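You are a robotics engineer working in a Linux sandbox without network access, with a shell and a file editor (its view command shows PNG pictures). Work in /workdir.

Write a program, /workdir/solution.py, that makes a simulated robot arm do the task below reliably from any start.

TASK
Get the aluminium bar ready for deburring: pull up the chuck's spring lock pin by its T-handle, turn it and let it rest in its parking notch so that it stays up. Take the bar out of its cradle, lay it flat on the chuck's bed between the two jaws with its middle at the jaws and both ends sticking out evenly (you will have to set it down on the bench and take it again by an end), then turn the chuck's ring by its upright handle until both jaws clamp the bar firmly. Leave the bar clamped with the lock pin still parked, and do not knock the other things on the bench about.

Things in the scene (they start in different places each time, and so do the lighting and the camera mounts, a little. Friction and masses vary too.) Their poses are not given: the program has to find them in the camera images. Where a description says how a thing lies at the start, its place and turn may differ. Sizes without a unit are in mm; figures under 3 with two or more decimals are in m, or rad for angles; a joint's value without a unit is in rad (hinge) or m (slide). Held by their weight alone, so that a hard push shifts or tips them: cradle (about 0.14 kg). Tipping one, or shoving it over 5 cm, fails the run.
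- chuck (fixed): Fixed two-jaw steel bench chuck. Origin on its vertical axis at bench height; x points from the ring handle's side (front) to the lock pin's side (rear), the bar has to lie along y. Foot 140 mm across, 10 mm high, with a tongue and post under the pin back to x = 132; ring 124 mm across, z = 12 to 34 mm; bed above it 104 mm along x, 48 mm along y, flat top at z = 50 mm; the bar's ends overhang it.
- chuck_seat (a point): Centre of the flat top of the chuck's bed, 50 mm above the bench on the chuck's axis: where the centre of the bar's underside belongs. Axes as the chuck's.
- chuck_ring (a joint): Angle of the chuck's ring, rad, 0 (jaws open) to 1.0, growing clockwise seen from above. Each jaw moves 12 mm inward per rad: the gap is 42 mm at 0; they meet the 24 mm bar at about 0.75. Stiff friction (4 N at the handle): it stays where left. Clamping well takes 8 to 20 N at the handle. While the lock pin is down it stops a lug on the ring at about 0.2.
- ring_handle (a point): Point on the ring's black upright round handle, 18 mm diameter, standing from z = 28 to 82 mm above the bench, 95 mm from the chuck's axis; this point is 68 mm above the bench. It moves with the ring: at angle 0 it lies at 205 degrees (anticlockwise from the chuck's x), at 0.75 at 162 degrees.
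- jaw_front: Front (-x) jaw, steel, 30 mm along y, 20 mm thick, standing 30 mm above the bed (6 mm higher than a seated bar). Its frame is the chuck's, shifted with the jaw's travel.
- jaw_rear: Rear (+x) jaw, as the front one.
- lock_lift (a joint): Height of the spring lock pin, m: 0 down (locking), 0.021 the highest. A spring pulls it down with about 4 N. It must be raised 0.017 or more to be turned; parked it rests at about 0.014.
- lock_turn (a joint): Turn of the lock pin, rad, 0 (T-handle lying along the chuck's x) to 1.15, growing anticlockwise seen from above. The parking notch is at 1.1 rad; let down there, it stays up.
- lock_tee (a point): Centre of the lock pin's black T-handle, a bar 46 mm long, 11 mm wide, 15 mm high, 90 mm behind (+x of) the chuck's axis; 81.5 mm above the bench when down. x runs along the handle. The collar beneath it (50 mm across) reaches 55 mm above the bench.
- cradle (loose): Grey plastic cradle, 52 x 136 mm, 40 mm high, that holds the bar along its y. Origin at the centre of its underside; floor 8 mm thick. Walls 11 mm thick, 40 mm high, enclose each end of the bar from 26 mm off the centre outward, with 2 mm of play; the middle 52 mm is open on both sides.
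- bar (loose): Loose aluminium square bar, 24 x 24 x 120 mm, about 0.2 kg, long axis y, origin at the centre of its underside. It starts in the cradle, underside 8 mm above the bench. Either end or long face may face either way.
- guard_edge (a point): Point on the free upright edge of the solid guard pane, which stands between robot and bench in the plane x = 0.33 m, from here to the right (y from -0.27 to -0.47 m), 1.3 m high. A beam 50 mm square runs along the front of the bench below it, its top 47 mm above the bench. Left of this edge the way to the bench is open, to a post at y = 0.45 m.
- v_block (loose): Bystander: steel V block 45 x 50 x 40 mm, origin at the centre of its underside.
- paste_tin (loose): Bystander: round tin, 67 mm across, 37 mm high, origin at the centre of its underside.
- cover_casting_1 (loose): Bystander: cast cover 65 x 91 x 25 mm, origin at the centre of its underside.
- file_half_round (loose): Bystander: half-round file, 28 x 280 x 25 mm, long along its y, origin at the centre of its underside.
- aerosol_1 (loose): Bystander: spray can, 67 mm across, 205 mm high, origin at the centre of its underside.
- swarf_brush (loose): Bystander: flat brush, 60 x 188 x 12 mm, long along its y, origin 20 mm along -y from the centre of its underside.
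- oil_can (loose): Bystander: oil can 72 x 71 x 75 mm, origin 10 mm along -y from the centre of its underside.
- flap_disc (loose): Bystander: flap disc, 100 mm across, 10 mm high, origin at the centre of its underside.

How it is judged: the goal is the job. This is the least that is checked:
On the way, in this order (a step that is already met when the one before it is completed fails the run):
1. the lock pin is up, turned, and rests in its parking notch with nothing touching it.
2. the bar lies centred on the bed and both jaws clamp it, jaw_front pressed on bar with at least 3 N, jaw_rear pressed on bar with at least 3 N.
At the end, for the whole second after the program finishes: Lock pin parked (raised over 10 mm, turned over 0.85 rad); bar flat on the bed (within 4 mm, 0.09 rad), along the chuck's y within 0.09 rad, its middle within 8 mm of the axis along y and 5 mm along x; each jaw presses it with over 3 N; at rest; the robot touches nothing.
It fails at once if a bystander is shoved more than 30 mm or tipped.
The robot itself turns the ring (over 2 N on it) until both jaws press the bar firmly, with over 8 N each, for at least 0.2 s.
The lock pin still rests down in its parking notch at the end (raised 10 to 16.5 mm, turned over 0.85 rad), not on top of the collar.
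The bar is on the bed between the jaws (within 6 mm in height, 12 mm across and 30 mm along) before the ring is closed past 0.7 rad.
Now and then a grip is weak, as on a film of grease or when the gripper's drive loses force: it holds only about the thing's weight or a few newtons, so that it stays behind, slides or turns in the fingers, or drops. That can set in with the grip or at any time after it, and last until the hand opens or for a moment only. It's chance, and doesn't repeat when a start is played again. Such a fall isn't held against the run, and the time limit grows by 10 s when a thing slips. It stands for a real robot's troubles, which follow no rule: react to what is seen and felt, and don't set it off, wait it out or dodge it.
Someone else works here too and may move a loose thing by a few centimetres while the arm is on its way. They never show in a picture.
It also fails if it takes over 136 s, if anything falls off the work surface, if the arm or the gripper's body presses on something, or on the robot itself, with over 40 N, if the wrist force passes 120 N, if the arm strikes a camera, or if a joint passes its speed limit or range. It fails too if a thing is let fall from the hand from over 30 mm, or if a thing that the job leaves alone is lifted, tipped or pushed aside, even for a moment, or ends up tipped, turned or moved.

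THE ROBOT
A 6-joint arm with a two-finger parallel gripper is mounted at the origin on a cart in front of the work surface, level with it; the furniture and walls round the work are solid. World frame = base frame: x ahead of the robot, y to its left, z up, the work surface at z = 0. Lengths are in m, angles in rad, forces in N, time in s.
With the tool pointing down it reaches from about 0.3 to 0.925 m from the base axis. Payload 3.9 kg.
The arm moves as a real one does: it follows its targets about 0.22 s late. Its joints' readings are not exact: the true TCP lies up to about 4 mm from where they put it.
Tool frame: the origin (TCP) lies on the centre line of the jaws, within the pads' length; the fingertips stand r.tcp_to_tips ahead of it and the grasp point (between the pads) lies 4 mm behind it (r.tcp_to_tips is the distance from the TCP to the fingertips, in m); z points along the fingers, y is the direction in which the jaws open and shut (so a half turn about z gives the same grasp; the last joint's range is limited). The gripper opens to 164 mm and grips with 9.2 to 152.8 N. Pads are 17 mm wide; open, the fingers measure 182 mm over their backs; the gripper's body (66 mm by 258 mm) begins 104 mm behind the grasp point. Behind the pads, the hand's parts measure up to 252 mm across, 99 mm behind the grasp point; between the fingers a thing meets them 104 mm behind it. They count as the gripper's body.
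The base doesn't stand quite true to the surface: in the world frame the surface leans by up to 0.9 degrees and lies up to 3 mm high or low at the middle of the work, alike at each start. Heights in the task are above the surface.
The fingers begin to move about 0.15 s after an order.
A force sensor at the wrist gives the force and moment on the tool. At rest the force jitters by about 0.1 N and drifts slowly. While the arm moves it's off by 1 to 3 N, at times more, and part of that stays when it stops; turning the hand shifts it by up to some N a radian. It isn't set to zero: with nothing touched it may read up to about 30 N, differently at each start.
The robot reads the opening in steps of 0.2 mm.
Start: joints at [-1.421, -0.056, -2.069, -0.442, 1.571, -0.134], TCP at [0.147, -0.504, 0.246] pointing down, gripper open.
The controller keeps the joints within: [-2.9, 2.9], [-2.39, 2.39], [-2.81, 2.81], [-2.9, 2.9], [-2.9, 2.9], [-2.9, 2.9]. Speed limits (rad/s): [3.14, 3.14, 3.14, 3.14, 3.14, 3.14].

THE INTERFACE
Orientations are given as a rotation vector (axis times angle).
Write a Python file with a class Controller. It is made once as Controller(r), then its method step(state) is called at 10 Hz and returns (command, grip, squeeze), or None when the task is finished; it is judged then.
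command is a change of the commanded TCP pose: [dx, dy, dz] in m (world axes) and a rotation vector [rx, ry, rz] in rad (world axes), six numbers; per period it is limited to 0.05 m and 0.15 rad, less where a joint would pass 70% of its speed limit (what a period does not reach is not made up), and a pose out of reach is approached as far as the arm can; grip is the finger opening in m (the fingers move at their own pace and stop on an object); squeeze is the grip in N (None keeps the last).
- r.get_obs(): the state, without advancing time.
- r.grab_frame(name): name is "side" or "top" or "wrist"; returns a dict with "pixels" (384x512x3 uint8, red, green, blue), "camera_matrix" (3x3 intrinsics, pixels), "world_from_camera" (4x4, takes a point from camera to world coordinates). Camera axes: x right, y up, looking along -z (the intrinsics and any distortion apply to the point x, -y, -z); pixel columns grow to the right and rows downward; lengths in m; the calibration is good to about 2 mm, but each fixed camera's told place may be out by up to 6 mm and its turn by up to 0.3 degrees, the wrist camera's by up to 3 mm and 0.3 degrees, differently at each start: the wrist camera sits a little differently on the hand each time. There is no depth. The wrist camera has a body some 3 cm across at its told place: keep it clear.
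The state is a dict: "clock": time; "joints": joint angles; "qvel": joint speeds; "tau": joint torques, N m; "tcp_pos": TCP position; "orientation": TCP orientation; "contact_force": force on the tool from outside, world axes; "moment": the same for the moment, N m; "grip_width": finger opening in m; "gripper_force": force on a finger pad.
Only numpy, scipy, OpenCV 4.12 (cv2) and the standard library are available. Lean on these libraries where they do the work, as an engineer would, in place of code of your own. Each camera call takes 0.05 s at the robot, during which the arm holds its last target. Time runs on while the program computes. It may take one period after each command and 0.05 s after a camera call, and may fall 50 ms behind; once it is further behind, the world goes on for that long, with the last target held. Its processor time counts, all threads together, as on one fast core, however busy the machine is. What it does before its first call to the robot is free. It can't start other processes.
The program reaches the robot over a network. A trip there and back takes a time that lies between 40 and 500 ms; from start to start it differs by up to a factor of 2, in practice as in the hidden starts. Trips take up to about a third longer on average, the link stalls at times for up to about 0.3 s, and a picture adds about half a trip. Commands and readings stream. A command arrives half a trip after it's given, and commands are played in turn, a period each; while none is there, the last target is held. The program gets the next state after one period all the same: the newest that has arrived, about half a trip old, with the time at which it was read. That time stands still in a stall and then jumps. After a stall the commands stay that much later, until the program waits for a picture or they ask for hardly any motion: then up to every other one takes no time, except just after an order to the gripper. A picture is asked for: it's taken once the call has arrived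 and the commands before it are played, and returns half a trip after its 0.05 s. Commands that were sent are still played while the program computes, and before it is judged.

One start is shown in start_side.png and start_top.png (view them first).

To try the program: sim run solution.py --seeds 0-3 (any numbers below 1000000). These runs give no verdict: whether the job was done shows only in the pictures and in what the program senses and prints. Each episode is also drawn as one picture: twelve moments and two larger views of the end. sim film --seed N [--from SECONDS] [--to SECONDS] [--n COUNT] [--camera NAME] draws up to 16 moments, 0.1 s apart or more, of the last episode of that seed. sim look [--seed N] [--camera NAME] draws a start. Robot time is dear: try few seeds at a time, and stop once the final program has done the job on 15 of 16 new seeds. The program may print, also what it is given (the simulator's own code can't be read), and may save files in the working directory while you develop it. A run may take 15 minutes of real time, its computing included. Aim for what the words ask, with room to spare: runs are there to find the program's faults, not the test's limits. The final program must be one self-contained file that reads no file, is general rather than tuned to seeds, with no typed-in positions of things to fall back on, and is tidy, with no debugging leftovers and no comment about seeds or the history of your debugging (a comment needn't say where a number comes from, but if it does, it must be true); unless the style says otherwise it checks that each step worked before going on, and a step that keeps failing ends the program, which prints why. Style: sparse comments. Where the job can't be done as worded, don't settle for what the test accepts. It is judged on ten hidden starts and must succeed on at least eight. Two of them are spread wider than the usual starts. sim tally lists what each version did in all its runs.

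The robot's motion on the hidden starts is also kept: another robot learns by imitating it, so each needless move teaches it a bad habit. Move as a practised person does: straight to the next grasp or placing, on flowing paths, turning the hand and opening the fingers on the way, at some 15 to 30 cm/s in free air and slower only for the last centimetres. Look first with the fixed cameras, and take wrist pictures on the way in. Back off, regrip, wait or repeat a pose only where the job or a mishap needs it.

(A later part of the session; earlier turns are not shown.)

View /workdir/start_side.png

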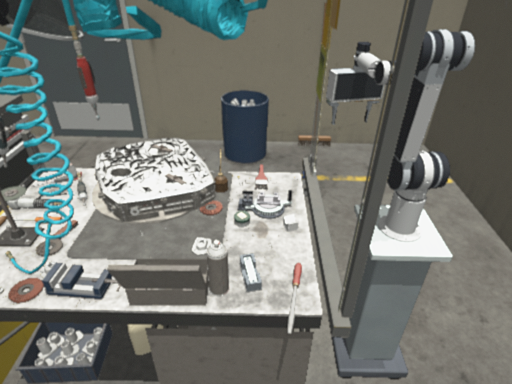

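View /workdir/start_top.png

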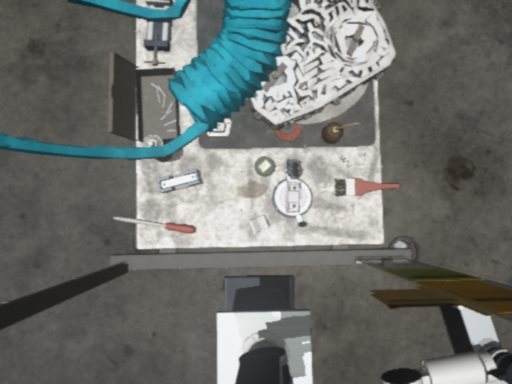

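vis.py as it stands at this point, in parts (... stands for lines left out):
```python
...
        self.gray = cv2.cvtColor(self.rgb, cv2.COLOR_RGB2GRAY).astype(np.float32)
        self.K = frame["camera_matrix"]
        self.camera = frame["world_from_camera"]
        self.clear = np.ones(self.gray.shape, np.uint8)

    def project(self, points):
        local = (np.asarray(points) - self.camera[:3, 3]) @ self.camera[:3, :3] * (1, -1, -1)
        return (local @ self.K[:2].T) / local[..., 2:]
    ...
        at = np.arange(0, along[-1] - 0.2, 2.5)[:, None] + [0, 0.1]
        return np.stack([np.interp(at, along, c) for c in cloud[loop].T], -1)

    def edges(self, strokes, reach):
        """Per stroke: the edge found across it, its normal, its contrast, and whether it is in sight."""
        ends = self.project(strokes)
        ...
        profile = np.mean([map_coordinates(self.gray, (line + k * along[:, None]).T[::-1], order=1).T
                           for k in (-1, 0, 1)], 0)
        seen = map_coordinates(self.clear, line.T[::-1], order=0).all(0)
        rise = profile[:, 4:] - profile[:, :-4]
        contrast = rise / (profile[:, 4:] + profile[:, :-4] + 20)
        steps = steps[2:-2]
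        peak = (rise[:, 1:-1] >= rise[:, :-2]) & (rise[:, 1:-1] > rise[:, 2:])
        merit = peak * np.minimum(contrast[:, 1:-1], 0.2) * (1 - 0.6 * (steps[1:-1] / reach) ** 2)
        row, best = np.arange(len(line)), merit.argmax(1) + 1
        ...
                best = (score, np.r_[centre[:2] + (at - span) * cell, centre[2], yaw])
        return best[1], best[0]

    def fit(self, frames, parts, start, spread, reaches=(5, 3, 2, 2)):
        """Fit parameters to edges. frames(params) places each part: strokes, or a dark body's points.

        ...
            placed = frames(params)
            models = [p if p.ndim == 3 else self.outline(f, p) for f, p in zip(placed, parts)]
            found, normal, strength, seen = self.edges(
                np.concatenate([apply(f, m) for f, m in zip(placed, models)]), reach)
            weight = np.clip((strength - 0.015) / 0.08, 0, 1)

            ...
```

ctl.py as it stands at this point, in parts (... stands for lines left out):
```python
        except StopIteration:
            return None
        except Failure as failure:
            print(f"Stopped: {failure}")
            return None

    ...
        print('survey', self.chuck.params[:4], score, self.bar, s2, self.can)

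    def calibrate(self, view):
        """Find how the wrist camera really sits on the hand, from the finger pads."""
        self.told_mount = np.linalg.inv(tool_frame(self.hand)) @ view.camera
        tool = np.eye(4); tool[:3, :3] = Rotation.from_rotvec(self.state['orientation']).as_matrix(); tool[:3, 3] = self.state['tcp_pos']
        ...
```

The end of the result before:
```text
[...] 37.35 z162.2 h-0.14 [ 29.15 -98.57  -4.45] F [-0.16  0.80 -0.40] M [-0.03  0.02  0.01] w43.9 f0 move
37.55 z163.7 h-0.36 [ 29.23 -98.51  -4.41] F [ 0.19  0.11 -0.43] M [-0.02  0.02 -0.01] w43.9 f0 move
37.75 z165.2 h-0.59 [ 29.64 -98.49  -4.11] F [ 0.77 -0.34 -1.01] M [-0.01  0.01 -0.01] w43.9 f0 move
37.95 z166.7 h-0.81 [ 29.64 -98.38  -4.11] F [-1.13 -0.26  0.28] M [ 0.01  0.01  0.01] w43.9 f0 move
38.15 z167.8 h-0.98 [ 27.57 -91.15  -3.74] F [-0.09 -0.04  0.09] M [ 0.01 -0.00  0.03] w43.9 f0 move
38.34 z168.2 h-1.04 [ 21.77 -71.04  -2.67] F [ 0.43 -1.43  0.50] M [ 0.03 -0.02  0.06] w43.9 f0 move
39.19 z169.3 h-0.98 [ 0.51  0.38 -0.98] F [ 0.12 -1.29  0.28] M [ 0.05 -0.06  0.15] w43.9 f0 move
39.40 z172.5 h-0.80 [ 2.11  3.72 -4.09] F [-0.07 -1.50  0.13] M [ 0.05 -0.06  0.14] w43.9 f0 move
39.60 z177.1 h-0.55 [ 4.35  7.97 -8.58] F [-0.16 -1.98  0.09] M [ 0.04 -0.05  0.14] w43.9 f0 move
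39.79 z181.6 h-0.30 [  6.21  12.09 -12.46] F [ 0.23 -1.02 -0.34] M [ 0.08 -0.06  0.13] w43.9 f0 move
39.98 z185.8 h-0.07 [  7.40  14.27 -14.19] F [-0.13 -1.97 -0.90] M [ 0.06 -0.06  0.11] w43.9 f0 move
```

```bash
cd /workdir; python3 - <<'E'
s=open('vis.py').read()
s=s.replace("def edges(self, strokes, reach):","def edges(self, strokes, reach, either_way=False):")
s=s.replace("""        rise = profile[:, 4:] - profile[:, :-4]
""","""        rise = profile[:, 4:] - profile[:, :-4]
        if either_way:
            rise = np.maximum(rise, -0.5 * rise)
""")
s=s.replace("reaches=(5, 3, 2, 2)):","reaches=(5, 3, 2, 2), either_way=False):")
s=s.replace("zip(placed, models)]), reach)","zip(placed, models)]), reach, either_way)")
s=s.replace("""        self.clear = np.ones(self.gray.shape, np.uint8)
""","""        self.clear = np.ones(self.gray.shape, np.uint8)
        self.tool = None
""")
open('vis.py','w').write(s)
s=open('scene.py').read()
a=s.index("HAND = np.conc");b=s.index("BAR_HALF =")
s=s[:a]+'''BAR_SOLID = box_points(np.linspace(-60, 60, 7), (-12, 12), (-12, 12))
HAND_BODY = np.concatenate([box_points((-33, 0, 33), np.linspace(-129, 129, 14), (-103, -135, -170, -205)),
                            box_points((66, 97), (-16, 16), (-210,))])
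FINGERS = box_points((-8.5, 8.5), (-30, -20, 20, 30), (8, -8, -24, -40, -70))

'''+s[b:]
s=s.replace("BAR_HALF = 0.012\nBED = 0.050\n","BAR_WIDTH, TEE_WIDTH, HANDLE_WIDTH = 0.024, 0.011, 0.018\nBED, CRADLE_FLOOR = 0.050, 0.008\n")
s=s.replace("0.014, 0.0195, 1.1","0.014, 0.0212, 1.11")
s=s.replace("CARRY_HEIGHT = 0.135\n","HOVER, CARRY = 0.135, 0.16\nMARGIN = 0.02\nCLAMP_FORCE = 14.0\n")
s=s.replace("MAP_SHAPE = np.round(2 * WORK_HALF / MAP_CELL).astype(int).tolist()\n","""MAP_SHAPE = np.round(2 * WORK_HALF / MAP_CELL).astype(int).tolist()
MAP_POINTS = MAP_CORNER + MAP_CELL * np.dstack(np.meshgrid(*map(np.arange, MAP_SHAPE)))
""")
a=s.index("class Chuck:");b=s.index("def find_can")
s=s[:a]+'''class Chuck:
    """The chuck as last seen: x, y, z, yaw, pitch, roll, ring angle, pin turn, pin lift."""

    def __init__(self, place):
        self.params = np.r_[place, 0, 0, 0.08, 0, 0]
        self.located = False

    yaw = property(lambda self: self.params[3])
    ring = property(lambda self: self.params[6])
    turn = property(lambda self: self.params[7])
    lift = property(lambda self: self.params[8])
    parked = property(lambda self: self.turn > 1.05 and 0.009 < self.lift < 0.017)

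    def at(self, point):
        return apply(pose(self.params[:3], *self.params[3:6]), point)

    @staticmethod
    def handle(ring):
        return 0.095 * unit(np.radians(205) - ring) + (0, 0, 0.068)

    @staticmethod
    def frames(params):
        base, (ring, turn, lift) = pose(params[:3], *params[3:6]), params[6:]
        jaw = 0.031 - 0.012 * ring
        return [base, base, base, base @ pose((-jaw, 0, 0)), base @ pose((jaw, 0, 0)),
                base @ pose((0.09, 0, 0.0815 + lift), turn), base @ pose(Chuck.handle(ring))]

    def observe(self, view, part, guesses):
        """Refit to a wrist picture, trying guesses {index: value} until the part is matched."""
        spread = np.array([0.002, 0.002, 0.001, 0.004, 0.002, 0.002, 0.05, 0.08, 0.001])
        if not self.located:
            self.params[:4], _ = view.search(np.concatenate([RIM, HUB, SLOTS]), self.params[:3], 0.035,
                                             self.yaw + np.arange(-0.24, 0.25, 0.04), 0.0015)
            spread[:6], spread[8] = (0.005, 0.005, 0.004, 0.05, 0.006, 0.006), 1e-4
        parts = {"rim": RIM, "hub": HUB, "slots": SLOTS, "front": SCREW, "rear": SCREW,
                 "tee": TEE, "handle": HANDLE}
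        best = (0, None)
        for guess in [{}] + guesses:
            start = self.params.copy()
            start[list(guess)] = list(guess.values())
            params, found = view.fit(self.frames, list(parts.values()), start, spread)
            share = found[list(parts).index(part)]
            print('  chuck', part, params * 1000, np.array(found))
            if np.mean(found[:3]) > 0.45 and share > best[0]:
                best = (share, params)
            if best[0] > 0.75:
                break
        if best[0] < 0.5:
            raise Mishap(f"the chuck's {part} was not recognised")
        self.params, self.located = best[1], True

    def see_pin(self, view):
        self.observe(view, "tee", [{7: 0, 8: 0}, {7: PIN_NOTCH, 8: PIN_PARKED}]
                     + [{7: turn, 8: 0.017} for turn in np.arange(0.15, 1.1, 0.18)])

    def see_ring(self, view):
        self.observe(view, "handle", [{6: ring} for ring in np.arange(0, 0.85, 0.07)])

    def blocks(self):
        parts = [((0, 0), 0, 0, 0.07, 0.037), ((0, 0), 0.052, 0.024, 0, BED),
                 ((-0.036, 0), 0.016, 0.015, 0, 0.08), ((0.036, 0), 0.016, 0.015, 0, 0.08),
                 ((0.098, 0), 0.034, 0.025, 0, 0.062), ((0.09, 0), 0, 0, 0.024, 0.103),
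                 (self.handle(self.ring)[:2], 0, 0, 0.009, 0.082)]
        return [(*self.at((*xy, 0))[:2], self.yaw, hx, hy, radius, top + self.params[2])
                for xy, hx, hy, radius, top in parts]

    def seated_error(self, bar):
        """How far the bar is from its seat: across, along, height, yaw, pitch."""
        offset = (bar[:3] - self.at((0, 0, BED + BAR_WIDTH / 2))) @ pose((0, 0, 0), self.yaw)[:3, :3]
        return np.abs(np.r_[offset, wrap(bar[3] - self.yaw - np.pi / 2, np.pi), bar[4]])


# A bar pose is (x, y, z, yaw, pitch) of its centre.

def bar_frame(bar):
    return pose(bar[:3], bar[3], bar[4])


def find_bar(view, centre, half, yaws, heights, pitches=(0,), cell=0.002):
    """The bar's pose near centre, or None."""
    best = (0, None)
    for pitch in pitches:
        for z in heights:
            place, _ = view.search(apply(pose((0, 0, 0), 0, pitch), BAR), np.r_[centre[:2], z], half, yaws, cell)
            loose = len(heights) > 1
            spread = np.array([0.005, 0.005, 0.012 if loose else 0.004, 0.05, 0.15 if loose else 0.01])
            bar, (face, holes) = view.fit(lambda b: [bar_frame(b)] * 2, [BAR_FACE, BAR_HOLES],
                                          np.r_[place, pitch], spread, (6, 4, 3, 2, 2))
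            print('  bar', bar * 1000, '%.2f %.2f %.2f' % (_, face, holes))
            share = 0.6 * face + 0.4 * holes
            if share > best[0]:
                best = (share, bar)
            if share > 0.85:
                return bar
    return best[1] if best[0] > 0.6 else None


def distance_to(blocks, points):
    """Distance of each point to the nearest upright block (x, y, yaw, half x, half y, rounding, top)."""
    x, y, yaw, hx, hy, radius, top = np.array(blocks).T
    dx, dy = points[..., :1] - x, points[..., 1:2] - y
    u = np.abs(dx * np.cos(yaw) + dy * np.sin(yaw)) - hx
    v = np.abs(dy * np.cos(yaw) - dx * np.sin(yaw)) - hy
    beside = np.hypot(np.maximum(u, 0), np.maximum(v, 0)) + np.minimum(np.maximum(u, v), 0) - radius
    return np.maximum(beside, points[..., 2:] - top).min(-1)


'''+s[b:]
a=s.index("def mark(");b=s.index("# A hand pose")
s=s[:a]+s[b:]
s=s.replace('''def backed_off(''','''def hand_pose(frame, near):
    """The hand pose for a tool frame, with its heading nearest to near."""
    heading = near + wrap(np.arctan2(frame[1, 0], frame[0, 0]) - near)
    return np.r_[frame[:3, 3], heading, -np.arcsin(frame[2, 0])]


def backed_off(''')
a=s.index("def reachable");b=s.index("def timed_path")
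s=s[:a]+'''def headings(point, angle):
    """The headings along a line's angle that the last joint can give at this point."""
    middle = np.arctan2(point[1], point[0]) - 0.14
    options = middle + wrap(angle - middle, np.pi) + np.array([-np.pi, 0, np.pi])
    return options[np.abs(options - middle) < 2.65]


'''+s[b:]
open('scene.py','w').write(s)
E
cat > ctl.py <<'E'


class Controller:
    def __init__(self, r):
        self.r = r
        self.state = r.get_obs()
        self.start = np.eye(4)
        self.start[:3, :3] = Rotation.from_rotvec(self.state["orientation"]).as_matrix()
        self.start[:3, 3] = self.state["tcp_pos"]
        self.hand, self.turned = hand_pose(self.start, 0), self.start[:3, :3]
        self.opening, self.squeeze = self.state["grip_width"], 30.0
        self.gripped = None
        self.in_hand = None
        self.bar_lost = False
        self.script = self.job()

    def step(self, state):
        self.state = state
        try:
            return next(self.script), self.opening, self.squeeze
        except StopIteration:
            return None
        except Failure as failure:
            print(f"Stopped: {failure}")
            return None

    # The job

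    def job(self):
        self.survey()
        yield from self.attempt("park the lock pin", self.park_pin, 5)
        yield from self.attempt("lay the bar in the chuck", self.load_bar, 7)
        yield from self.attempt("clamp the bar", self.clamp, 5)
        print("Done: the bar is clamped and the lock pin is parked.")

    def attempt(self, name, task, tries):
        for _ in range(tries):
            try:
                return (yield from task())
            except Mishap as mishap:
                reason = str(mishap)
                print(f"{self.state['clock']:.1f} s, trying to {name}: {reason}")
            yield from self.recover()
        raise Failure(f"could not {name} in {tries} tries; last, {reason}")

    def park_pin(self):
        chuck = self.chuck
        self.opening = 0.032
        viewpoint = np.r_[chuck.at((0.02, 0, 0.18)), chuck.yaw, 0]
        yield from self.move(*self.way_past_guard(), viewpoint, blend=0.1)
        chuck.see_pin(self.look())
        if chuck.parked:
            return

        def poses(flip, tilt, turn, lift):
            return np.r_[chuck.at((0.09, 0, 0.081 + lift)), chuck.yaw + turn + flip, tilt]

        def cost(flip, tilt):
            sweep = [poses(flip, tilt, turn, chuck.lift) for turn in np.linspace(chuck.turn, PIN_NOTCH, 5)]
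            return abs(flip) + 3 * abs(tilt) + self.crowding(sweep)

        way = min(((0, tilt) for tilt in np.arange(-0.6, 0.61, 0.1)), key=lambda way: cost(*way))
        grasp = poses(*way, chuck.turn, chuck.lift)
        yield from self.move(backed_off(grasp, 0.055), grasp, landing=0.2, guard=20)
        yield from self.grip(TEE_WIDTH, 35)
        yield from self.move(poses(*way, chuck.turn, PIN_RAISED), speed=0.07)
        yield from self.hold(1)
        yield from self.move(poses(*way, PIN_NOTCH, PIN_RAISED), speed=0.22, guard=30)
        yield from self.hold(1)
        yield from self.move(poses(*way, PIN_NOTCH, PIN_PARKED), speed=0.04, guard=30)
        yield from self.release(0.032)
        yield from self.move(backed_off(self.hand, 0.06))
        chuck.params[7:] = PIN_NOTCH, PIN_PARKED
        chuck.see_pin(self.look())
        if not chuck.parked:
            raise Mishap("the pin is not in its notch")

    def load_bar(self):
        yield from self.locate_bar()
        if not self.bar_seated():
            grasp, by_end = self.plan_grasp(self.bar)
            yield from self.pick(grasp, by_end)
            if not by_end:
                yield from self.regrip_on_bench()
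            yield from self.place()
        yield from self.inspect(self.handle_grasp(self.chuck.ring))

    def clamp(self):
        chuck = self.chuck
        if self.hand[2] < HOVER or not self.inspected:
            yield from self.inspect(self.handle_grasp(chuck.ring))
        self.inspected = False
        grasp = self.handle_grasp(chuck.ring)
        yield from self.move(backed_off(grasp, 0.05), grasp, landing=0.2, guard=20)
        rest = self.state["contact_force"]
        yield from self.grip(HANDLE_WIDTH, 30)
        angle = max(chuck.ring, RING_MEETS_BAR - 0.03)
        yield from self.move(*map(self.handle_grasp, np.linspace(chuck.ring, angle, 10)), speed=0.2, guard=30)
        for _ in range(60):
            push = (self.state["contact_force"] - rest) @ unit(chuck.yaw + np.radians(295) - angle)
            if push > 18:
                break
            angle += 0.002
            yield self.command(self.handle_grasp(angle))
        yield from self.hold(8)
        yield from self.release(0.04)
        chuck.params[6] = RING_MEETS_BAR
        yield from self.inspect(self.hand)

    # Handling the bar

    def locate_bar(self):
        """Bring the hand over the bar and measure its pose."""
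        self.opening = 0.042
        if self.bar_lost:
            yield from self.search_for_bar()
        grasp, _ = self.plan_grasp(self.bar)
        over = np.r_[self.bar[:3] - 0.015 * unit(grasp[3]), grasp[3:]]
        yield from self.move(backed_off(over, max(HOVER - over[2], 0.09) / np.cos(over[4])))
        z, yaw, pitch = self.bar[2:]
        heights = (z, z) if self.bar_lost else (z,)
        self.bar_lost = True
        bar = find_bar(self.look(), self.bar, 0.07, yaw + np.arange(-0.7, 0.71, 0.05), heights, (pitch,))
        if bar is None:
            raise Mishap("the bar is not where it was seen")
        self.note_bar(bar)

    def search_for_bar(self):
        stations = [np.clip(self.bar[:2], (0.47, -0.22), (0.62, 0.25))] + [(0.52, y) for y in (-0.2, 0.0, 0.2)]
        for x, y in stations:
            heading = min(headings((x, y), self.hand[3]), key=lambda h: abs(h - self.hand[3]))
            yield from self.move(np.r_[(x, y, 0.24) - 0.03 * unit(heading), heading, 0])
            view = self.look()
            level = self.bench + BAR_WIDTH / 2
            bar = find_bar(view, (x, y), 0.17, np.arange(0, np.pi, 0.07), level + np.array([0, 0.045, 0.08]), cell=0.0025)
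            if bar is None:
                bar = find_bar(view, (x, y), 0.15, np.arange(0, 2 * np.pi, 0.09),
                               level + np.array([0.025, 0.06]), (0.3, 0.6), cell=0.003)
            if bar is not None:
                return self.note_bar(bar)
        raise Failure("the bar is nowhere to be seen")

    def note_bar(self, bar):
        bar[4] *= abs(bar[4]) > 0.06
        self.bar = bar
        if bar[4] == 0 and abs(bar[2] - self.bench - CRADLE_FLOOR - BAR_WIDTH / 2) < 0.004 or self.cradle is None:
            self.cradle = bar.copy()

    def plan_grasp(self, bar):
        """The handiest grasp with room for the hand, and whether it is by an end."""
        options = []
        for heading in headings(bar, bar[3]):
            along = np.cos(heading - bar[3])
            onward = np.abs(self.place_headings() - heading).min()
            for by_end in (False, True):
                point = apply(bar_frame(bar), (-END_GRIP * along * by_end, 0, 0.002))
                for lean in np.arange(-0.6, 0.61, 0.1):
                    grasp = np.r_[point + (0, 0, 0.006 * abs(lean)), heading, bar[4] * along + lean]
                    path = np.linspace(self.hand, backed_off(grasp, 0.12), 5)[1:]
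                    cost = (0.3 * (abs(heading - self.hand[3]) + onward) + 3 * abs(lean) + 2 * (not by_end)
                            + self.crowding([*path, grasp]) + 2 * self.crowding([grasp], FINGERS, 0.003))
                    options.append((cost, grasp, by_end))
        return min(options, key=lambda option: option[0])[1:]

    def pick(self, grasp, by_end):
        yield from self.move(backed_off(grasp, 0.06), grasp, landing=0.2, guard=20)
        yield from self.grip_bar(by_end)

    def grip_bar(self, by_end):
        yield from self.grip(BAR_WIDTH, 60 if by_end else 25)
        self.bar[3:] = self.hand[3], self.bar[4] * np.cos(self.hand[3] - self.bar[3])
        self.in_hand = np.linalg.inv(tool_frame(self.hand)) @ bar_frame(self.bar)
        self.in_hand[1, 3] = 0

    def holding(self, bar):
        """The hand pose that puts the held bar at this pose."""
        return hand_pose(bar_frame(bar) @ np.linalg.inv(self.in_hand), bar[3])

    def regrip_on_bench(self):
        self.bar = self.free_spot()
        down = self.holding(self.bar)
        load = np.r_[FINGERS, apply(self.in_hand, BAR_SOLID)]
        for z in np.arange(max(0.095, self.hand[2] + 0.07), 0.2, 0.02):
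            ends = raised_to(self.hand, z), raised_to(down, z)
            if self.crowding(np.linspace(*ends, 8), np.r_[HAND_BODY, load]) == 0:
                break
        self.bar[2] += yield from self.set_down(down, *ends)
        yield from self.release(0.04)
        yield from self.move(self.end_grasp(self.bar), speed=0.15, guard=20)
        yield from self.grip_bar(True)

    @staticmethod
    def end_grasp(bar):
        return np.r_[apply(bar_frame(bar), (-END_GRIP, 0, 0.002)), bar[3], 0]

    def free_spot(self):
        """A pose on clear bench for the bar, with little detour on the way to the chuck."""
        taken = distance_to(self.blocks(), np.dstack([MAP_POINTS, 0 * self.clutter])) < 0.005
        clutter = np.where(taken, np.float32(3), self.clutter)
        detour = sum(np.linalg.norm(MAP_POINTS - end[:2], axis=2) for end in (self.hand, self.chuck.params))
        outside = (np.abs(MAP_POINTS - WORK_CENTRE[:2] + (0.01, 0)) > (0.115, 0.29)).any(2)
        offsets = MAP_CELL * np.dstack(np.meshgrid(*[np.arange(-28, 29)] * 2, 0))
        options = []
        for heading in self.hand[3] + np.arange(-1.5, 1.51, 0.25):
            gap = distance_to([(0, 0, heading, 0.062, 0.03, 0, 1)], offsets)
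            kernel = np.clip(1 - gap / 0.04, 0, 1.2) ** 2
            turning = abs(heading - self.hand[3]) + np.abs(self.place_headings() - heading).min()
            cost = cv2.filter2D(clutter, -1, kernel) + 20 * detour + 2 * turning + 1e4 * outside
            for _ in range(4):
                at = np.unravel_index(cost.argmin(), cost.shape)
                bar = np.r_[MAP_POINTS[at], self.bench + BAR_WIDTH / 2, heading, 0]
                if np.isclose(headings(bar, heading), heading).any():
                    options.append((cost[at] + 20 * self.crowding([self.holding(bar), self.end_grasp(bar)]), bar))
                cost = cost + 1e4 * (np.linalg.norm(MAP_POINTS - bar[:2], axis=2) < 0.05)
        return min(options, key=lambda option: option[0])[1]

    def place_headings(self):
        return headings(self.chuck.params, self.chuck.yaw + np.pi / 2)

    def place(self):
        def cost(seat):
            path = np.linspace(lifted, raised_to(self.holding(seat), CARRY), 6)
            return 0.3 * abs(seat[3] - self.hand[3]) + self.crowding([*path, self.holding(seat)])

        lifted = raised_to(self.hand, CARRY)
        centre = self.chuck.at((0, 0, BED + BAR_WIDTH / 2))
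        seat = min((np.r_[centre, heading, 0] for heading in self.place_headings()), key=cost)
        yield from self.move(lifted, raised_to(self.holding(seat), CARRY), blend=0.07)
        self.check_in_hand(self.look())
        down = self.holding(seat)
        yield from self.set_down(down, raised_to(down, down[2] + 0.06))
        self.bar = seat
        yield from self.release(0.04)

    def check_in_hand(self, view):
        """Measure how the bar has slid or swung between the pads."""
        def shifted(slip):
            return pose((slip[0], slip[1], slip[2]), slip[3], slip[4]) @ self.in_hand

        slip, (face, holes) = view.fit(lambda slip: [view.tool @ shifted(slip)] * 2, [BAR_FACE, BAR_HOLES[16:]],
                                       np.zeros(5), np.array([0.003, 0.0005, 0.001, 0.005, 0.01]), (8, 5, 3, 2), True)
        print('  in hand', slip * 1000, face, holes)
        if face < 0.5 or holes < 0.5 or abs(slip[4]) > 0.1:
            raise Mishap("the bar has turned in the fingers")
        self.in_hand = shifted(slip * (1, 0, 1, 0, 1))

    def set_down(self, down, *via):
        """Lower the bar until it is felt to rest; returns how much higher than planned that was."""
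        yield from self.move(*via, down + 0.001 * UP, blend=0.03, landing=0.25, guard=20)
        free = []
        for _ in range(35):
            above = self.state["tcp_pos"][2] - down[2]
            force = self.state["contact_force"][2]
            if above > 0.006 or not free:
                free.append(force)
            elif force - np.median(free[-4:]) > 3.5:
                yield self.command(raised_to(down, down[2] + above))
                print('  touch', above * 1000)
                return above
            self.check_grip()
            yield self.command(self.hand - 0.0004 * UP)
        raise Mishap("the bar met no support")

    def lay_back(self):
        """Put a bar that may hang askew on the bench, drawing it flat as its low end lands."""
        yield from self.move(raised_to(self.hand, CARRY))
        self.bar = self.free_spot()
        down = self.holding(self.bar)
        ahead = np.r_[unit(down[3]), 0, 0]
        yield from self.move(raised_to(down + 0.07 * ahead, CARRY))
        self.squeeze = 10
        yield from self.move(down + 0.07 * ahead + 0.105 * UP, down + 0.015 * ahead + 0.07 * UP,
                             down + 0.002 * UP, speed=0.1, blend=0.02, landing=0.3)
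        yield from self.hold(2)

    def bar_seated(self):
        return (self.chuck.seated_error(self.bar) < (0.008, 0.004, 0.005, 0.2, 0.08)).all()

    # The ring

    def handle_grasp(self, ring):
        """Pads facing along the handle's path, camera toward the chuck."""
        return np.r_[self.chuck.at(Chuck.handle(ring)), self.chuck.yaw + np.radians(25) - ring, 0]

    def inspect(self, below):
        """Look at ring and bar from above the handle; the bar must be on its seat."""
        self.opening = 0.04
        yield from self.move(raised_to(self.hand, max(self.hand[2], HOVER)), raised_to(below, CARRY), blend=0.04)
        view = self.look()
        yaws = self.chuck.yaw + np.pi / 2 + np.arange(-0.3, 0.31, 0.05)
        bar = find_bar(view, self.bar, 0.03, yaws, (self.bar[2],))
        if bar is None:
            raise Mishap("the bar is not on the bed")
        self.bar = bar
        view.hide(apply(bar_frame(bar), BAR_SOLID * 1.05))
        self.chuck.see_ring(view)
        print('  seat', self.chuck.seated_error(bar) * 1000)
        if not self.bar_seated():
            raise Mishap("the bar is off its seat")
        self.inspected = True

    # Seeing

    def survey(self):
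        top, side, wrist = (View(self.r.grab_frame(name)) for name in ("top", "side", "wrist"))
        self.calibrate(wrist)
        place, score = top.search(CHUCK_FROM_AFAR, WORK_CENTRE, WORK_HALF, np.arange(-1, 1.01, 0.1), 0.003)
        self.chuck = Chuck(place)
        top.hide(self.chuck.at(RIM[:, 0]))
        place, s2 = top.search(BAR_IN_CRADLE, WORK_CENTRE + (0, 0, 0.02), WORK_HALF, np.arange(0, np.pi, 0.09), 0.003)
        self.bar = np.r_[place, 0]
        self.cradle = None
        self.can = find_can(top, side)
        self.clutter = clutter_map(top, side)
        print('  survey', self.chuck.params[:4], '%.2f' % score, self.bar, '%.2f' % s2, self.can)

    def calibrate(self, view):
        """Find how the wrist camera really sits on the hand, from the finger pads."""
        def mount(error):
            return self.told_mount @ pose(error[:3], *error[3:])

        self.told_mount = np.linalg.inv(self.start) @ view.camera
        error, (found,) = view.fit(lambda error: [view.camera @ np.linalg.inv(mount(error))],
                                   [pad_edges(self.state["grip_width"])], np.zeros(6),
                                   np.array([0.002] * 3 + [0.003] * 3), (9, 6, 3, 2, 2))
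        self.mount = mount(error)
        print('  calib', error * 1000, found)

    def look(self):
        """A wrist picture with the hand masked out."""
        view = View(self.r.grab_frame("wrist"))
        self.state = self.r.get_obs()
        view.tool = view.camera @ np.linalg.inv(self.told_mount)
        view.camera = view.tool @ self.mount
        half = self.state["grip_width"] / MM / 2
        view.hide(apply(view.tool, box_points((-33, 35), (-160, 160), (-107, -170))))
        for side in (-1, 1):
            tip = box_points((-9, 9), side * (half + np.array([-1, 9])), (9,))
            root = box_points((-9, 12), side * (half + np.array([-1, 18])), (-100,))
            view.hide(apply(view.tool, np.r_[tip, root]))
            view.hide(apply(view.tool, box_points((0, 24), side * (half + np.array([0, 64])), (-96,))))
        return view

    # Keeping clear

    @property
    def bench(self):
        return self.chuck.params[2] if self.cradle is None else self.cradle[2] - CRADLE_FLOOR - BAR_WIDTH / 2

    def blocks(self):
        cradle = self.bar if self.cradle is None else self.cradle
        walls = [(*(cradle[:3] + end * unit(cradle[3]))[:2], cradle[3], 0.021, 0.026, 0, cradle[2] + 0.02)
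                 for end in (-0.047, 0.047)]
        return [*self.chuck.blocks(), *walls, (*self.can[:2], 0, 0, 0, CAN_RADIUS, CAN_HEIGHT),
                (GUARD_X, GUARD_EDGE_Y - 0.1, 0, 0.005, 0.1, 0, 1.3), (GUARD_X, POST_Y + 0.025, 0, 0.025, 0.025, 0, 1.3)]

    def crowding(self, hands, points=HAND_BODY, margin=MARGIN):
        """Cost of coming nearer than margin to anything: one per 2 mm."""
        cloud = np.array([apply(tool_frame(hand), points) for hand in hands])
        return max(0, margin - distance_to(self.blocks(), cloud).min()) / 0.002

    def way_past_guard(self):
        if self.hand[0] > GUARD_X:
            return []
        edge = np.arctan2(GUARD_EDGE_Y, GUARD_X)
        return [np.r_[0.28 * unit(angle)[:2], 0.235, angle, 0] for angle in (edge - 0.35, edge + 0.45)]

    # Moving and gripping

    def command(self, hand):
        turned = tool_frame(hand)[:3, :3]
        change = np.r_[hand[:3] - self.hand[:3], Rotation.from_matrix(turned @ self.turned.T).as_rotvec()]
        self.hand, self.turned = np.array(hand), turned
        return change

    def move(self, *waypoints, speed=SPEED, blend=0.06, landing=0.05, guard=np.inf):
        rest = self.state["contact_force"]
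        for hand in timed_path([self.hand, *waypoints], speed, blend, landing):
            self.check_grip()
            if np.linalg.norm(self.state["contact_force"] - rest) > guard:
                raise Mishap("the hand met an unexpected force")
            yield self.command(hand)

    def hold(self, periods):
        for _ in range(periods):
            yield np.zeros(6)

    def grip(self, width, squeeze):
        yield from self.hold(1)
        self.opening, self.squeeze = 0.0, squeeze
        for _ in range(18):
            yield from self.hold(1)
            if self.state["grip_width"] < width + 0.002:
                self.gripped = width
                return
        raise Mishap("the fingers did not close")

    def check_grip(self):
        if self.gripped and abs(self.state["grip_width"] - self.gripped) > 0.005:
            if self.in_hand is not None:
                self.bar[:2] = self.state["tcp_pos"][:2]
            raise Mishap("the grip was lost")

    def release(self, opening):
        yield from self.hold(1)
        self.opening, self.gripped, self.in_hand = opening, None, None
        yield from self.hold(3)

    def recover(self):
        """Take the load off, put down whatever is held, and rise clear."""
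        lag = self.state["tcp_pos"] - self.hand[:3]
        if 0 < lag[2] and np.linalg.norm(lag) < 0.04:
            yield self.command(self.hand + np.r_[lag, 0, 0])
        self.gripped = None
        if self.in_hand is not None and self.state["grip_width"] > BAR_WIDTH - 0.005:
            yield from self.lay_back()
        yield from self.release(0.042)
        if self.hand[2] < HOVER:
            yield from self.move(raised_to(self.hand, HOVER + 0.01))
E
sh mk.sh; sim run trial.py --seeds 1-2; python3 show.py -1 22 50 2
```

```text
seed 1: ran (47.5 s, 0.88 s of it while the program computed)
  peaks (forces smoothed over 0.04 s; joint_speed as a share of its limit): {'wrist_N': 52.37, 'joint_speed': 0.38}
  printed:
      calib [ 0.963 -0.431 -1.411  0.617 -0.638  0.217] 0.875
      survey [0.505 0.153 0.    0.2  ] 0.76 [ 0.583 -0.15   0.02   1.53   0.   ] 0.63 [0.67 0.36 0.  ]
      chuck tee [502.762 144.959  -1.799 161.287   1.017   0.206  30.927   2.214   0.002] [0.938 0.852 0.938 1.    0.938 0.895 0.   ]
      chuck tee [ 503.946  144.015   -1.155  161.398    1.729    0.293   56.14  1099.22    13.832] [0.927 0.667 1.    0.    1.    0.982 0.   ]
      bar [ 586.51  -162.68    19.204 1556.774   -0.111] 0.60 0.94 1.00
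      touch 1.7485108855832872
    19.8 s, trying to lay the bar in the chuck: the hand met an unexpected force
      bar [ 440.752 -125.62     6.041 1558.754   43.902] 0.79 0.97 1.00
      bar [ 441.45  -125.468    5.712 1556.402   56.634] 0.79 0.94 1.00
      in hand [ 2.518  0.388  0.128  3.978 -0.502] 0.82 1.0
      touch -3.883136334611355
      bar [ 503.701  144.029   58.866 1721.915    0.226] 0.78 0.89 1.00
      chuck handle [ 502.633  144.729   -2.035  161.307    2.362   -0.003   35.878 1099.22    13.832] [0.829 0.833 0.883 1.    1.    0.    1.   ]
      seat [ 0.795  0.863  1.098 10.188  0.226]
      bar [ 503.937  144.729   59.293 1732.374    0.24 ] 0.77 0.82 1.00
      chuck handle [ 503.348  145.5     -1.935  161.178    2.788   -0.374  755.674 1099.22    13.832] [0.882 0.722 1.    0.938 1.    0.    1.   ]
      seat [0.286 0.878 0.772 0.399 0.24 ]
    Done: the bar is clamped and the lock pin is parked.
    d/run_1799216868611.pkl
seed 2: ran (49.57 s, 0.9 s of it while the program computed)
  peaks (forces smoothed over 0.04 s; joint_speed as a share of its limit): {'wrist_N': 44.3, 'joint_speed': 0.45}
  printed:
      calib [-1.072  0.181 -0.211  2.481  1.424  0.466] 0.921875
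      survey [ 0.526 -0.186  0.    -0.3  ] 0.72 [0.532 0.114 0.02  0.45  0.   ] 0.66 [0.685 0.32  0.   ]
      chuck tee [ 517.8   -187.308   -3.514 -284.888    0.4      2.687   85.314    1.393    0.002] [0.954 0.704 1.    1.    1.    0.839 0.   ]
      chuck tee [ 518.155 -187.933   -2.35  -285.36     1.528    3.135   93.59  1108.422   13.903] [0.952 1.    1.    0.    1.    0.875 0.   ]
      bar [523.953 112.522  18.988 480.335   1.624] 0.82 1.00 1.00
      touch -0.7682979042166437
    21.3 s, trying to lay the bar in the chuck: the hand met an unexpected force
      bar [ 618.048  -65.794    7.31  2371.277  -39.899] 0.88 1.00 1.00
      bar [ 617.92   -64.896    5.188 2371.408  -60.905] 0.85 0.97 1.00
      in hand [-0.092 -0.089 -0.184 -4.12   1.191] 0.82 0.625
      touch -2.337763793625151
      bar [ 517.224 -189.938   57.858 1301.8     -0.268] 0.76 0.90 1.00
      chuck handle [ 517.142 -186.921   -3.291 -283.435    2.396    3.237   98.509 1108.422   13.903] [0.829 0.611 1.    0.938 0.938 0.    1.   ]
      seat [ 0.774  2.673  0.85  14.438  0.268]
      bar [ 517.205 -189.679   58.757 1287.582   -0.265] 0.60 0.71 1.00
      chuck handle [ 517.547 -186.841   -3.067 -284.108    3.213    2.847  757.732 1108.422   13.903] [0.855 1.    1.    1.    0.875 0.    1.   ]
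      seat [0.267 2.644 0.175 0.893 0.265]
    Done: the bar is clamped and the lock pin is parked.
    d/run_1799216876189.pkl
seed 1 drawn, picture: /workdir/pics/film_6_1.png
seed 2 drawn, picture: /workdir/pics/film_6_2.png
2 run
22.07 z92.2 h-0.77 [  1.15  -1.08 -79.64] F [ 0.00  0.00  0.00] M [ 0.00  0.00  0.00] w41.5 f0 attempt/recover/move
22.27 z131.8 h-0.77 [   0.39   -0.34 -118.74] F [-0.26  0.41 -0.42] M [-0.04  0.01 -0.01] w41.9 f0 attempt/recover/move
22.46 z145.0 h-0.77 [  -1.04    0.01 -124.24] F [-1.13 -0.12 -1.69] M [-0.02  0.02 -0.01] w42.1 f0 attempt/recover/move
22.65 z156.9 h-0.77 [  -1.19    0.67 -108.04] F [-0.89  0.28 -1.03] M [-0.05 -0.02 -0.02] w42.1 f0 locate_bar/search_for_bar/move
22.86 z192.5 h-0.77 [ -2.40   2.73 -96.73] F [-0.79  0.74  0.33] M [-0.03 -0.03 -0.02] w42.1 f0 locate_bar/search_for_bar/move
23.07 z228.1 h-0.77 [ -4.90   5.01 -97.34] F [-0.84  0.85  0.70] M [-0.03 -0.03 -0.01] w42.1 f0 locate_bar/search_for_bar/move
23.25 z240.0 h-0.77 [ -6.18   5.85 -96.08] F [-0.29  0.65 -0.56] M [-0.04  0.01 -0.01] w42.1 f0 locate_bar/search_for_bar/move
24.41 z226.9 h-0.77 [-1.42  1.49 13.13] F [-0.23  0.34  0.01] M [-0.03 -0.00 -0.02] w42.1 f0 tempt/load_bar/locate_bar/move
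24.60 z187.5 h-0.77 [-5.43  5.99 52.69] F [-0.26  0.38  0.09] M [-0.03 -0.01  0.01] w42.1 f0 tempt/load_bar/locate_bar/move
24.79 z148.1 h-0.77 [-9.48 10.53 92.09] F [-0.07  0.30  0.12] M [-0.04 -0.02 -0.01] w42.1 f0 tempt/load_bar/locate_bar/move
25.01 z135.0 h-0.77 [-9.09 10.96 98.56] F [-0.65  1.58  1.19] M [-0.01  0.00 -0.01] w42.1 f0 tempt/load_bar/locate_bar/move
25.93 z122.8 h-0.77 [ 3.30 -3.30 13.24] F [ 0.12  0.45  0.17] M [-0.04 -0.00 -0.01] w42.1 f0 attempt/load_bar/pick/move
26.12 z85.9 h-0.77 [ 12.02 -12.24  49.67] F [-0.17  0.24 -0.08] M [-0.03  0.00 -0.00] w42.1 f0 attempt/load_bar/pick/move
26.32 z40.8 h-0.77 [ 17.97 -18.32  94.42] F [-0.10  0.25  0.18] M [-0.04 -0.03  0.01] w42.1 f0 attempt/load_bar/pick/move
26.52 z19.1 h-0.77 [ 17.25 -18.08 108.82] F [-0.15  0.02  1.12] M [-0.06 -0.04 -0.00] w42.1 f0 attempt/load_bar/pick/move
26.73 z11.2 h-0.77 [ 11.45 -11.95  89.39] F [-1.31  0.46  0.45] M [-0.08 -0.07 -0.02] w42.1 f0 attempt/load_bar/pick/move
26.92 z9.7 h-0.77 [ 4.60 -5.17 51.05] F [-1.36  0.84 -1.34] M [-0.11 -0.10 -0.02] w42.1 f0 ad_bar/pick/grip_bar/grip/hold
27.12 z9.7 h-0.77 [ 0.92 -2.00 20.43] F [-0.98  0.81 -1.79] M [-0.14 -0.12 -0.01] w42.1 f0 ad_bar/pick/grip_bar/grip/hold
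27.32 z9.7 h-0.77 [ 0.15 -0.80  5.94] F [-0.75  0.60 -0.55] M [-0.14 -0.12 -0.00] w42.1 f0 ad_bar/pick/grip_bar/grip/hold
27.52 z9.7 h-0.77 [ 0.11 -0.34  1.56] F [-0.31  0.38 -0.26] M [-0.13 -0.12 -0.01] w42.1 f0 ad_bar/pick/grip_bar/grip/hold
27.72 z13.0 h-0.77 [ 0.15 -0.18 -2.60] F [ 0.09  2.47  0.84] M [ 0.13 -0.15 -0.02] w24.7 f0 attempt/load_bar/place/move
27.92 z38.2 h-0.77 [  0.29  -0.20 -27.82] F [-1.55  0.62  3.68] M [-0.06  0.22 -0.03] w23.6 f60 attempt/load_bar/place/move
28.11 z86.8 h-0.77 [  0.32  -0.20 -76.42] F [-2.03  0.81  5.96] M [-0.01  0.41 -0.01] w23.6 f60 attempt/load_bar/place/move
28.32 z135.5 h-0.82 [   2.00    5.00 -124.58] F [-0.45  0.10 -2.79] M [-0.10 -0.07 -0.02] w23.6 f60 attempt/load_bar/place/move
28.52 z158.5 h-0.98 [   9.90   22.06 -132.23] F [ 0.06  0.58 -3.59] M [-0.10 -0.09 -0.01] w23.6 f60 attempt/load_bar/place/move
28.73 z160.0 h-1.20 [ 22.63  44.69 -96.23] F [ 0.98  0.82 -2.78] M [-0.10 -0.10 -0.01] w23.6 f60 attempt/load_bar/place/move
28.93 z160.0 h-1.42 [ 33.94  65.46 -48.44] F [-0.47  1.87 -1.71] M [-0.02 -0.14 -0.01] w23.6 f60 attempt/load_bar/place/move
29.12 z160.0 h-1.65 [ 39.89  77.50 -15.39] F [-0.66  0.90 -1.94] M [-0.02  0.02  0.01] w23.6 f60 attempt/load_bar/place/move
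29.32 z160.0 h-1.80 [38.55 74.37 -2.20] F [-0.13  0.50 -2.80] M [-0.12 -0.05 -0.00] w23.6 f60 attempt/load_bar/place/move
29.52 z160.0 h-1.86 [29.53 57.53 -0.17] F [ 0.18  0.89 -1.96] M [-0.17 -0.07  0.01] w23.6 f60 attempt/load_bar/place/move
30.36 z147.7 h-1.86 [  0.38   0.86  12.55] F [-0.83  0.14 -1.84] M [-0.23 -0.07  0.02] w23.6 f60 t/load_bar/place/set_down/move
30.56 z111.8 h-1.86 [  0.13   0.20  48.51] F [-0.61  0.10 -2.11] M [-0.21 -0.08  0.01] w23.6 f60 t/load_bar/place/set_down/move
30.74 z83.2 h-1.86 [  0.09   0.01  77.12] F [-0.67  0.18 -2.33] M [-0.23 -0.07  0.01] w23.6 f60 t/load_bar/place/set_down/move
30.95 z69.6 h-1.86 [ 0.51 -0.30 84.41] F [-1.04 -0.32 -0.71] M [-0.24 -0.08  0.03] w23.6 f60 t/load_bar/place/set_down/move
31.16 z63.8 h-1.86 [ 0.66 -0.61 63.24] F [-0.21 -0.02 -1.90] M [-0.22 -0.07  0.03] w23.6 f60 t/load_bar/place/set_down/move
31.36 z62.1 h-1.86 [ 0.14 -0.55 34.05] F [-0.62 -0.51 -2.93] M [-0.23 -0.07  0.02] w23.6 f60 ttempt/load_bar/place/set_down
31.56 z61.3 h-1.86 [-0.09 -0.49 15.91] F [-1.11  0.07 -3.05] M [-0.22 -0.06  0.02] w23.6 f60 ttempt/load_bar/place/set_down
31.77 z60.5 h-1.86 [ 0.01 -0.36  6.92] F [-0.52 -0.06 -2.55] M [-0.22 -0.06  0.01] w23.6 f60 ttempt/load_bar/place/set_down
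31.97 z59.7 h-1.86 [ 0.06 -0.27  3.92] F [-1.29  0.48 -2.42] M [-0.22 -0.08  0.02] w23.6 f60 ttempt/load_bar/place/set_down
32.15 z58.9 h-1.86 [ 0.08 -0.23  3.39] F [-0.76  0.31 -2.30] M [-0.22 -0.08  0.01] w23.6 f60 ttempt/load_bar/place/set_down
32.36 z58.1 h-1.86 [ 0.05 -0.21  3.18] F [-0.60  0.30 -2.12] M [-0.23 -0.08  0.01] w23.6 f60 ttempt/load_bar/place/set_down
32.57 z57.3 h-1.86 [ 0.02 -0.20  3.09] F [-0.97  0.22 -2.21] M [-0.22 -0.07  0.02] w23.6 f60 ttempt/load_bar/place/set_down
32.75 z56.5 h-1.86 [ 0.01 -0.19  3.14] F [-0.88 -0.01 -1.99] M [-0.23 -0.07  0.02] w23.6 f60 ttempt/load_bar/place/set_down
32.97 z59.1 h-1.86 [ 0.40 -0.34  0.00] F [-1.67  0.86  2.58] M [-0.12  0.15 -0.01] w23.6 f60 ttempt/load_bar/place/set_down
33.16 z59.1 h-1.86 [ 1.03 -0.59 -0.12] F [-2.61  1.28  9.19] M [ 0.03  0.44 -0.02] w23.6 f60 pt/load_bar/place/release/hold
33.36 z59.1 h-1.86 [ 1.67 -0.82 -0.23] F [-3.30  2.41 15.00] M [ 0.14  0.70 -0.03] w23.6 f60 pt/load_bar/place/release/hold
33.56 z73.0 h-1.86 [  1.66  -0.82 -14.04] F [ 0.88 -0.21  8.22] M [-0.50 -0.47  0.05] w23.6 f60 attempt/load_bar/inspect/move
33.77 z112.4 h-1.85 [  0.84   0.06 -53.61] F [-0.81  0.01  0.18] M [-0.31 -0.04  0.02] w27.8 f0 attempt/load_bar/inspect/move
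33.96 z136.2 h-1.72 [  7.55   3.29 -77.17] F [-0.55 -0.40 -0.38] M [-0.32 -0.06  0.03] w39.7 f0 attempt/load_bar/inspect/move
34.15 z140.0 h-1.47 [ 20.43   9.51 -74.98] F [-0.91  0.34 -1.15] M [-0.31 -0.06  0.01] w40.1 f0 attempt/load_bar/inspect/move
34.36 z143.4 h-1.22 [ 35.23  15.19 -50.45] F [-1.71  0.38  0.08] M [-0.31 -0.10  0.01] w40.1 f0 attempt/load_bar/inspect/move
34.47 z146.7 h-0.96 [ 48.48  20.53 -35.44] F [-0.01  0.20  0.03] M [-0.28 -0.12  0.01] w40.1 f0 attempt/load_bar/inspect/move
34.76 z150.0 h-0.71 [ 50.41  20.71 -12.39] F [-0.72  0.57  0.30] M [-0.23 -0.10  0.01] w40.1 f0 attempt/load_bar/inspect/move
34.96 z153.3 h-0.45 [ 51.55  21.41 -10.92] F [-0.72  1.00 -0.27] M [-0.18 -0.08  0.01] w40.1 f0 attempt/load_bar/inspect/move
35.17 z156.7 h-0.20 [ 51.47  21.41 -10.62] F [-0.55  0.69 -0.80] M [-0.11 -0.05 -0.00] w40.1 f0 attempt/load_bar/inspect/move
35.36 z159.2 h-0.01 [48.56 20.15 -9.88] F [-1.17  1.36 -0.12] M [-0.06 -0.02 -0.01] w40.1 f0 attempt/load_bar/inspect/move
35.57 z160.0 h0.06 [37.30 15.30 -7.25] F [-0.88  1.04 -0.98] M [ 0.01  0.03 -0.01] w40.1 f0 attempt/load_bar/inspect/move
36.48 z147.7 h0.06 [ 0.74 -0.47 12.92] F [-0.88  0.59 -0.05] M [ 0.07  0.18 -0.06] w40.1 f0 attempt/clamp/move
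36.67 z111.2 h0.05 [ 1.02 -1.24 49.22] F [-0.82  0.54 -0.11] M [ 0.08  0.17 -0.06] w40.1 f0 attempt/clamp/move
36.87 z81.0 h0.05 [ 0.94 -1.32 79.20] F [-0.25  0.63 -0.35] M [ 0.05  0.16 -0.05] w40.1 f0 attempt/clamp/move
37.08 z68.7 h0.05 [ 1.11 -1.42 84.89] F [ 0.03  1.32  1.16] M [ 0.05  0.17 -0.07] w40.1 f0 attempt/clamp/move
37.28 z64.8 h0.05 [ 1.02 -1.36 61.58] F [ 0.29  0.05  0.63] M [ 0.05  0.17 -0.07] w40.1 f0 attempt/clamp/move
37.47 z64.8 h0.05 [ 0.37 -0.94 31.65] F [-0.24  0.48 -1.66] M [ 0.06  0.17 -0.06] w40.1 f0 attempt/clamp/grip/hold
37.67 z64.8 h0.05 [-0.20 -0.57 11.11] F [-0.96  0.82 -0.75] M [ 0.05  0.17 -0.06] w40.1 f0 attempt/clamp/grip/hold
37.88 z64.8 h0.05 [-0.14 -0.54  3.12] F [-0.79  0.48  0.17] M [ 0.07  0.18 -0.05] w40.1 f0 attempt/clamp/grip/hold
38.07 z64.8 h0.05 [ 0.01 -0.34  0.92] F [-0.48  0.43 -0.07] M [ 0.08  0.19 -0.05] w37.5 f0 attempt/clamp/grip/hold
38.27 z64.8 h0.04 [ 0.06 -1.43  0.48] F [-3.33  2.20  4.08] M [ 0.53  0.86  0.02] w17.6 f30 attempt/clamp/move
38.47 z64.9 h-0.06 [ -0.03 -10.96   0.42] F [-4.76  2.70  6.28] M [ 0.74  1.24  0.03] w17.6 f30 attempt/clamp/move
38.68 z64.9 h-0.22 [ -2.09 -25.79   0.37] F [-5.02  2.88  6.54] M [ 0.74  1.28  0.01] w17.6 f30 attempt/clamp/move
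38.88 z65.0 h-0.37 [ -6.48 -40.02   0.35] F [-2.09 -1.73  3.74] M [-0.32  0.61  0.13] w17.6 f30 attempt/clamp/move
39.08 z65.0 h-0.52 [-12.43 -47.11   0.23] F [-10.24   0.19  15.18] M [ 0.19  2.58  0.33] w17.6 f30 attempt/clamp/move
39.28 z65.0 h-0.57 [-14.02 -38.90   0.21] F [-17.03   1.81  21.71] M [ 0.58  4.29  0.32] w17.6 f30 attempt/clamp/move
39.48 z65.0 h-0.57 [-11.27 -25.12   0.17] F [-24.49   5.92  32.89] M [ 1.42  6.28  0.24] w17.6 f30 attempt/clamp
39.67 z65.0 h-0.58 [ -6.77 -12.34   0.29] F [-13.36   4.08  21.97] M [ 0.88  3.58  0.14] w17.6 f30 attempt/clamp
39.88 z65.0 h-0.58 [-2.78 -4.37  0.42] F [-6.83  2.24 11.27] M [ 0.12  1.87  0.12] w17.6 f30 attempt/clamp
40.08 z65.0 h-0.58 [-1.69 -2.46  0.44] F [-5.92  0.96  9.89] M [-0.05  1.42  0.14] w17.6 f30 attempt/clamp
40.27 z65.0 h-0.59 [-1.48 -2.09  0.44] F [-5.49  0.65  9.55] M [-0.07  1.38  0.16] w17.6 f30 attempt/clamp
40.48 z65.0 h-0.59 [-1.45 -2.02  0.44] F [-5.76  0.76  9.72] M [-0.06  1.39  0.16] w17.6 f30 attempt/clamp
40.67 z65.0 h-0.60 [-1.46 -2.01  0.44] F [-5.42  1.11  9.43] M [-0.06  1.42  0.14] w17.6 f30 attempt/clamp
40.88 z65.0 h-0.60 [-1.44 -1.97  0.44] F [-5.47  1.20  9.61] M [-0.03  1.44  0.15] w17.6 f30 attempt/clamp
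41.08 z65.0 h-0.60 [-1.46 -1.98  0.44] F [-5.56  1.07  9.90] M [-0.01  1.46  0.15] w17.6 f30 attempt/clamp
41.27 z65.0 h-0.61 [-1.48 -1.97  0.44] F [-5.54  1.15 10.20] M [-0.00  1.51  0.15] w17.6 f30 attempt/clamp
41.48 z65.0 h-0.61 [-1.48 -1.95  0.43] F [-5.85  1.69  9.99] M [ 0.01  1.53  0.15] w17.6 f30 attempt/clamp
41.67 z65.0 h-0.62 [-1.49 -1.95  0.43] F [-5.90  1.34 10.26] M [ 0.04  1.54  0.13] w17.6 f30 attempt/clamp
41.88 z65.0 h-0.62 [-1.49 -1.93  0.43] F [-5.91  1.49 10.46] M [ 0.06  1.58  0.14] w17.6 f30 attempt/clamp
42.07 z65.0 h-0.62 [-1.50 -1.92  0.43] F [-6.26  1.97 10.60] M [ 0.06  1.60  0.15] w17.6 f30 attempt/clamp
42.27 z65.0 h-0.63 [-1.50 -1.90  0.43] F [-6.48  1.49 10.99] M [ 0.08  1.62  0.16] w17.6 f30 attempt/clamp
42.48 z65.0 h-0.63 [-1.50 -1.89  0.43] F [-6.39  1.61 11.05] M [ 0.11  1.67  0.14] w17.6 f30 attempt/clamp
42.67 z65.0 h-0.64 [-1.52 -1.89  0.43] F [-6.71  1.00 11.80] M [ 0.00  1.79  0.15] w17.6 f30 attempt/clamp
42.88 z65.0 h-0.64 [-1.57 -1.94  0.42] F [-7.95  0.30 12.39] M [-0.24  2.09  0.18] w17.6 f30 attempt/clamp
43.08 z65.0 h-0.64 [-1.65 -2.04  0.41] F [-9.33  0.06 13.14] M [-0.34  2.34  0.21] w17.6 f30 attempt/clamp
43.27 z65.0 h-0.65 [-1.75 -2.16  0.41] F [-9.98 -0.03 13.78] M [-0.36  2.58  0.25] w17.6 f30 attempt/clamp
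43.48 z65.0 h-0.65 [-1.84 -2.29  0.40] F [-10.70  -0.37  14.73] M [-0.43  2.83  0.28] w17.6 f30 attempt/clamp
43.67 z65.0 h-0.66 [-1.95 -2.41  0.39] F [-11.88  -0.38  15.55] M [-0.46  3.08  0.33] w17.6 f30 attempt/clamp
43.88 z65.0 h-0.66 [-2.05 -2.52  0.38] F [-12.37  -0.89  16.82] M [-0.53  3.33  0.38] w17.6 f30 attempt/clamp
44.08 z65.0 h-0.66 [-2.17 -2.75  0.38] F [-13.43  -1.47  17.08] M [-0.66  3.58  0.32] w17.6 f30 attempt/clamp
44.27 z65.0 h-0.67 [-2.27 -2.88  0.37] F [-13.57  -1.78  16.80] M [-0.90  3.51  0.33] w17.6 f30 attempt/clamp
44.48 z65.0 h-0.67 [-2.40 -3.10  0.37] F [-15.74  -2.32  18.65] M [-0.86  4.06  0.30] w17.6 f30 attempt/clamp
44.67 z65.0 h-0.68 [-2.51 -3.25  0.36] F [-16.81  -2.28  19.45] M [-0.92  4.33  0.31] w17.6 f30 attempt/clamp
44.88 z65.0 h-0.68 [-2.63 -3.44  0.35] F [-16.81  -3.29  19.39] M [-1.22  4.31  0.25] w17.6 f30 attempt/clamp
45.06 z65.0 h-0.68 [-2.76 -3.64  0.35] F [-18.17  -3.67  20.46] M [-1.24  4.73  0.25] w17.6 f30 attempt/clamp
45.27 z65.0 h-0.69 [-2.89 -3.83  0.33] F [-19.99  -3.77  21.71] M [-1.26  5.08  0.25] w17.6 f30 attempt/clamp
45.48 z65.0 h-0.69 [-2.76 -3.72  0.33] F [-20.39  -4.39  22.25] M [-1.47  5.30  0.20] w17.6 f30 attempt/clamp/hold
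45.67 z65.0 h-0.69 [-2.66 -3.62  0.31] F [-21.73  -4.94  23.10] M [-1.50  5.58  0.19] w17.6 f30 attempt/clamp/hold
45.87 z65.0 h-0.69 [-2.54 -3.52  0.31] F [-22.53  -5.07  23.88] M [-1.58  5.83  0.19] w17.6 f30 attempt/clamp/hold
46.08 z65.0 h-0.69 [-2.49 -3.48  0.30] F [-22.66  -5.43  23.84] M [-1.66  5.90  0.16] w17.6 f30 attempt/clamp/hold
46.27 z65.0 h-0.69 [-2.49 -3.47  0.30] F [-22.64  -5.52  24.15] M [-1.69  5.87  0.17] w17.6 f30 attempt/clamp/release/hold
46.48 z65.0 h-0.69 [-2.49 -3.47  0.30] F [-22.61  -5.39  23.92] M [-1.71  5.87  0.17] w17.6 f30 attempt/clamp/release/hold
46.67 z76.9 h-0.69 [ -2.49  -3.47 -11.59] F [-22.58  -5.51  23.88] M [-1.69  5.86  0.16] w17.6 f30 attempt/clamp/inspect/move
46.88 z112.5 h-0.69 [ -2.00  -3.19 -47.10] F [-5.73 -6.41  7.34] M [-1.83  1.39 -0.04] w20.9 f4 attempt/clamp/inspect/move
47.08 z148.1 h-0.69 [ -0.75  -0.02 -83.17] F [-0.47  0.32 -0.26] M [-0.01 -0.00  0.01] w39.2 f0 attempt/clamp/inspect/move
47.27 z160.0 h-0.69 [ -0.60   0.10 -89.29] F [-0.69  0.19 -1.65] M [-0.01  0.01 -0.02] w40.1 f0 attempt/clamp/inspect/move
```

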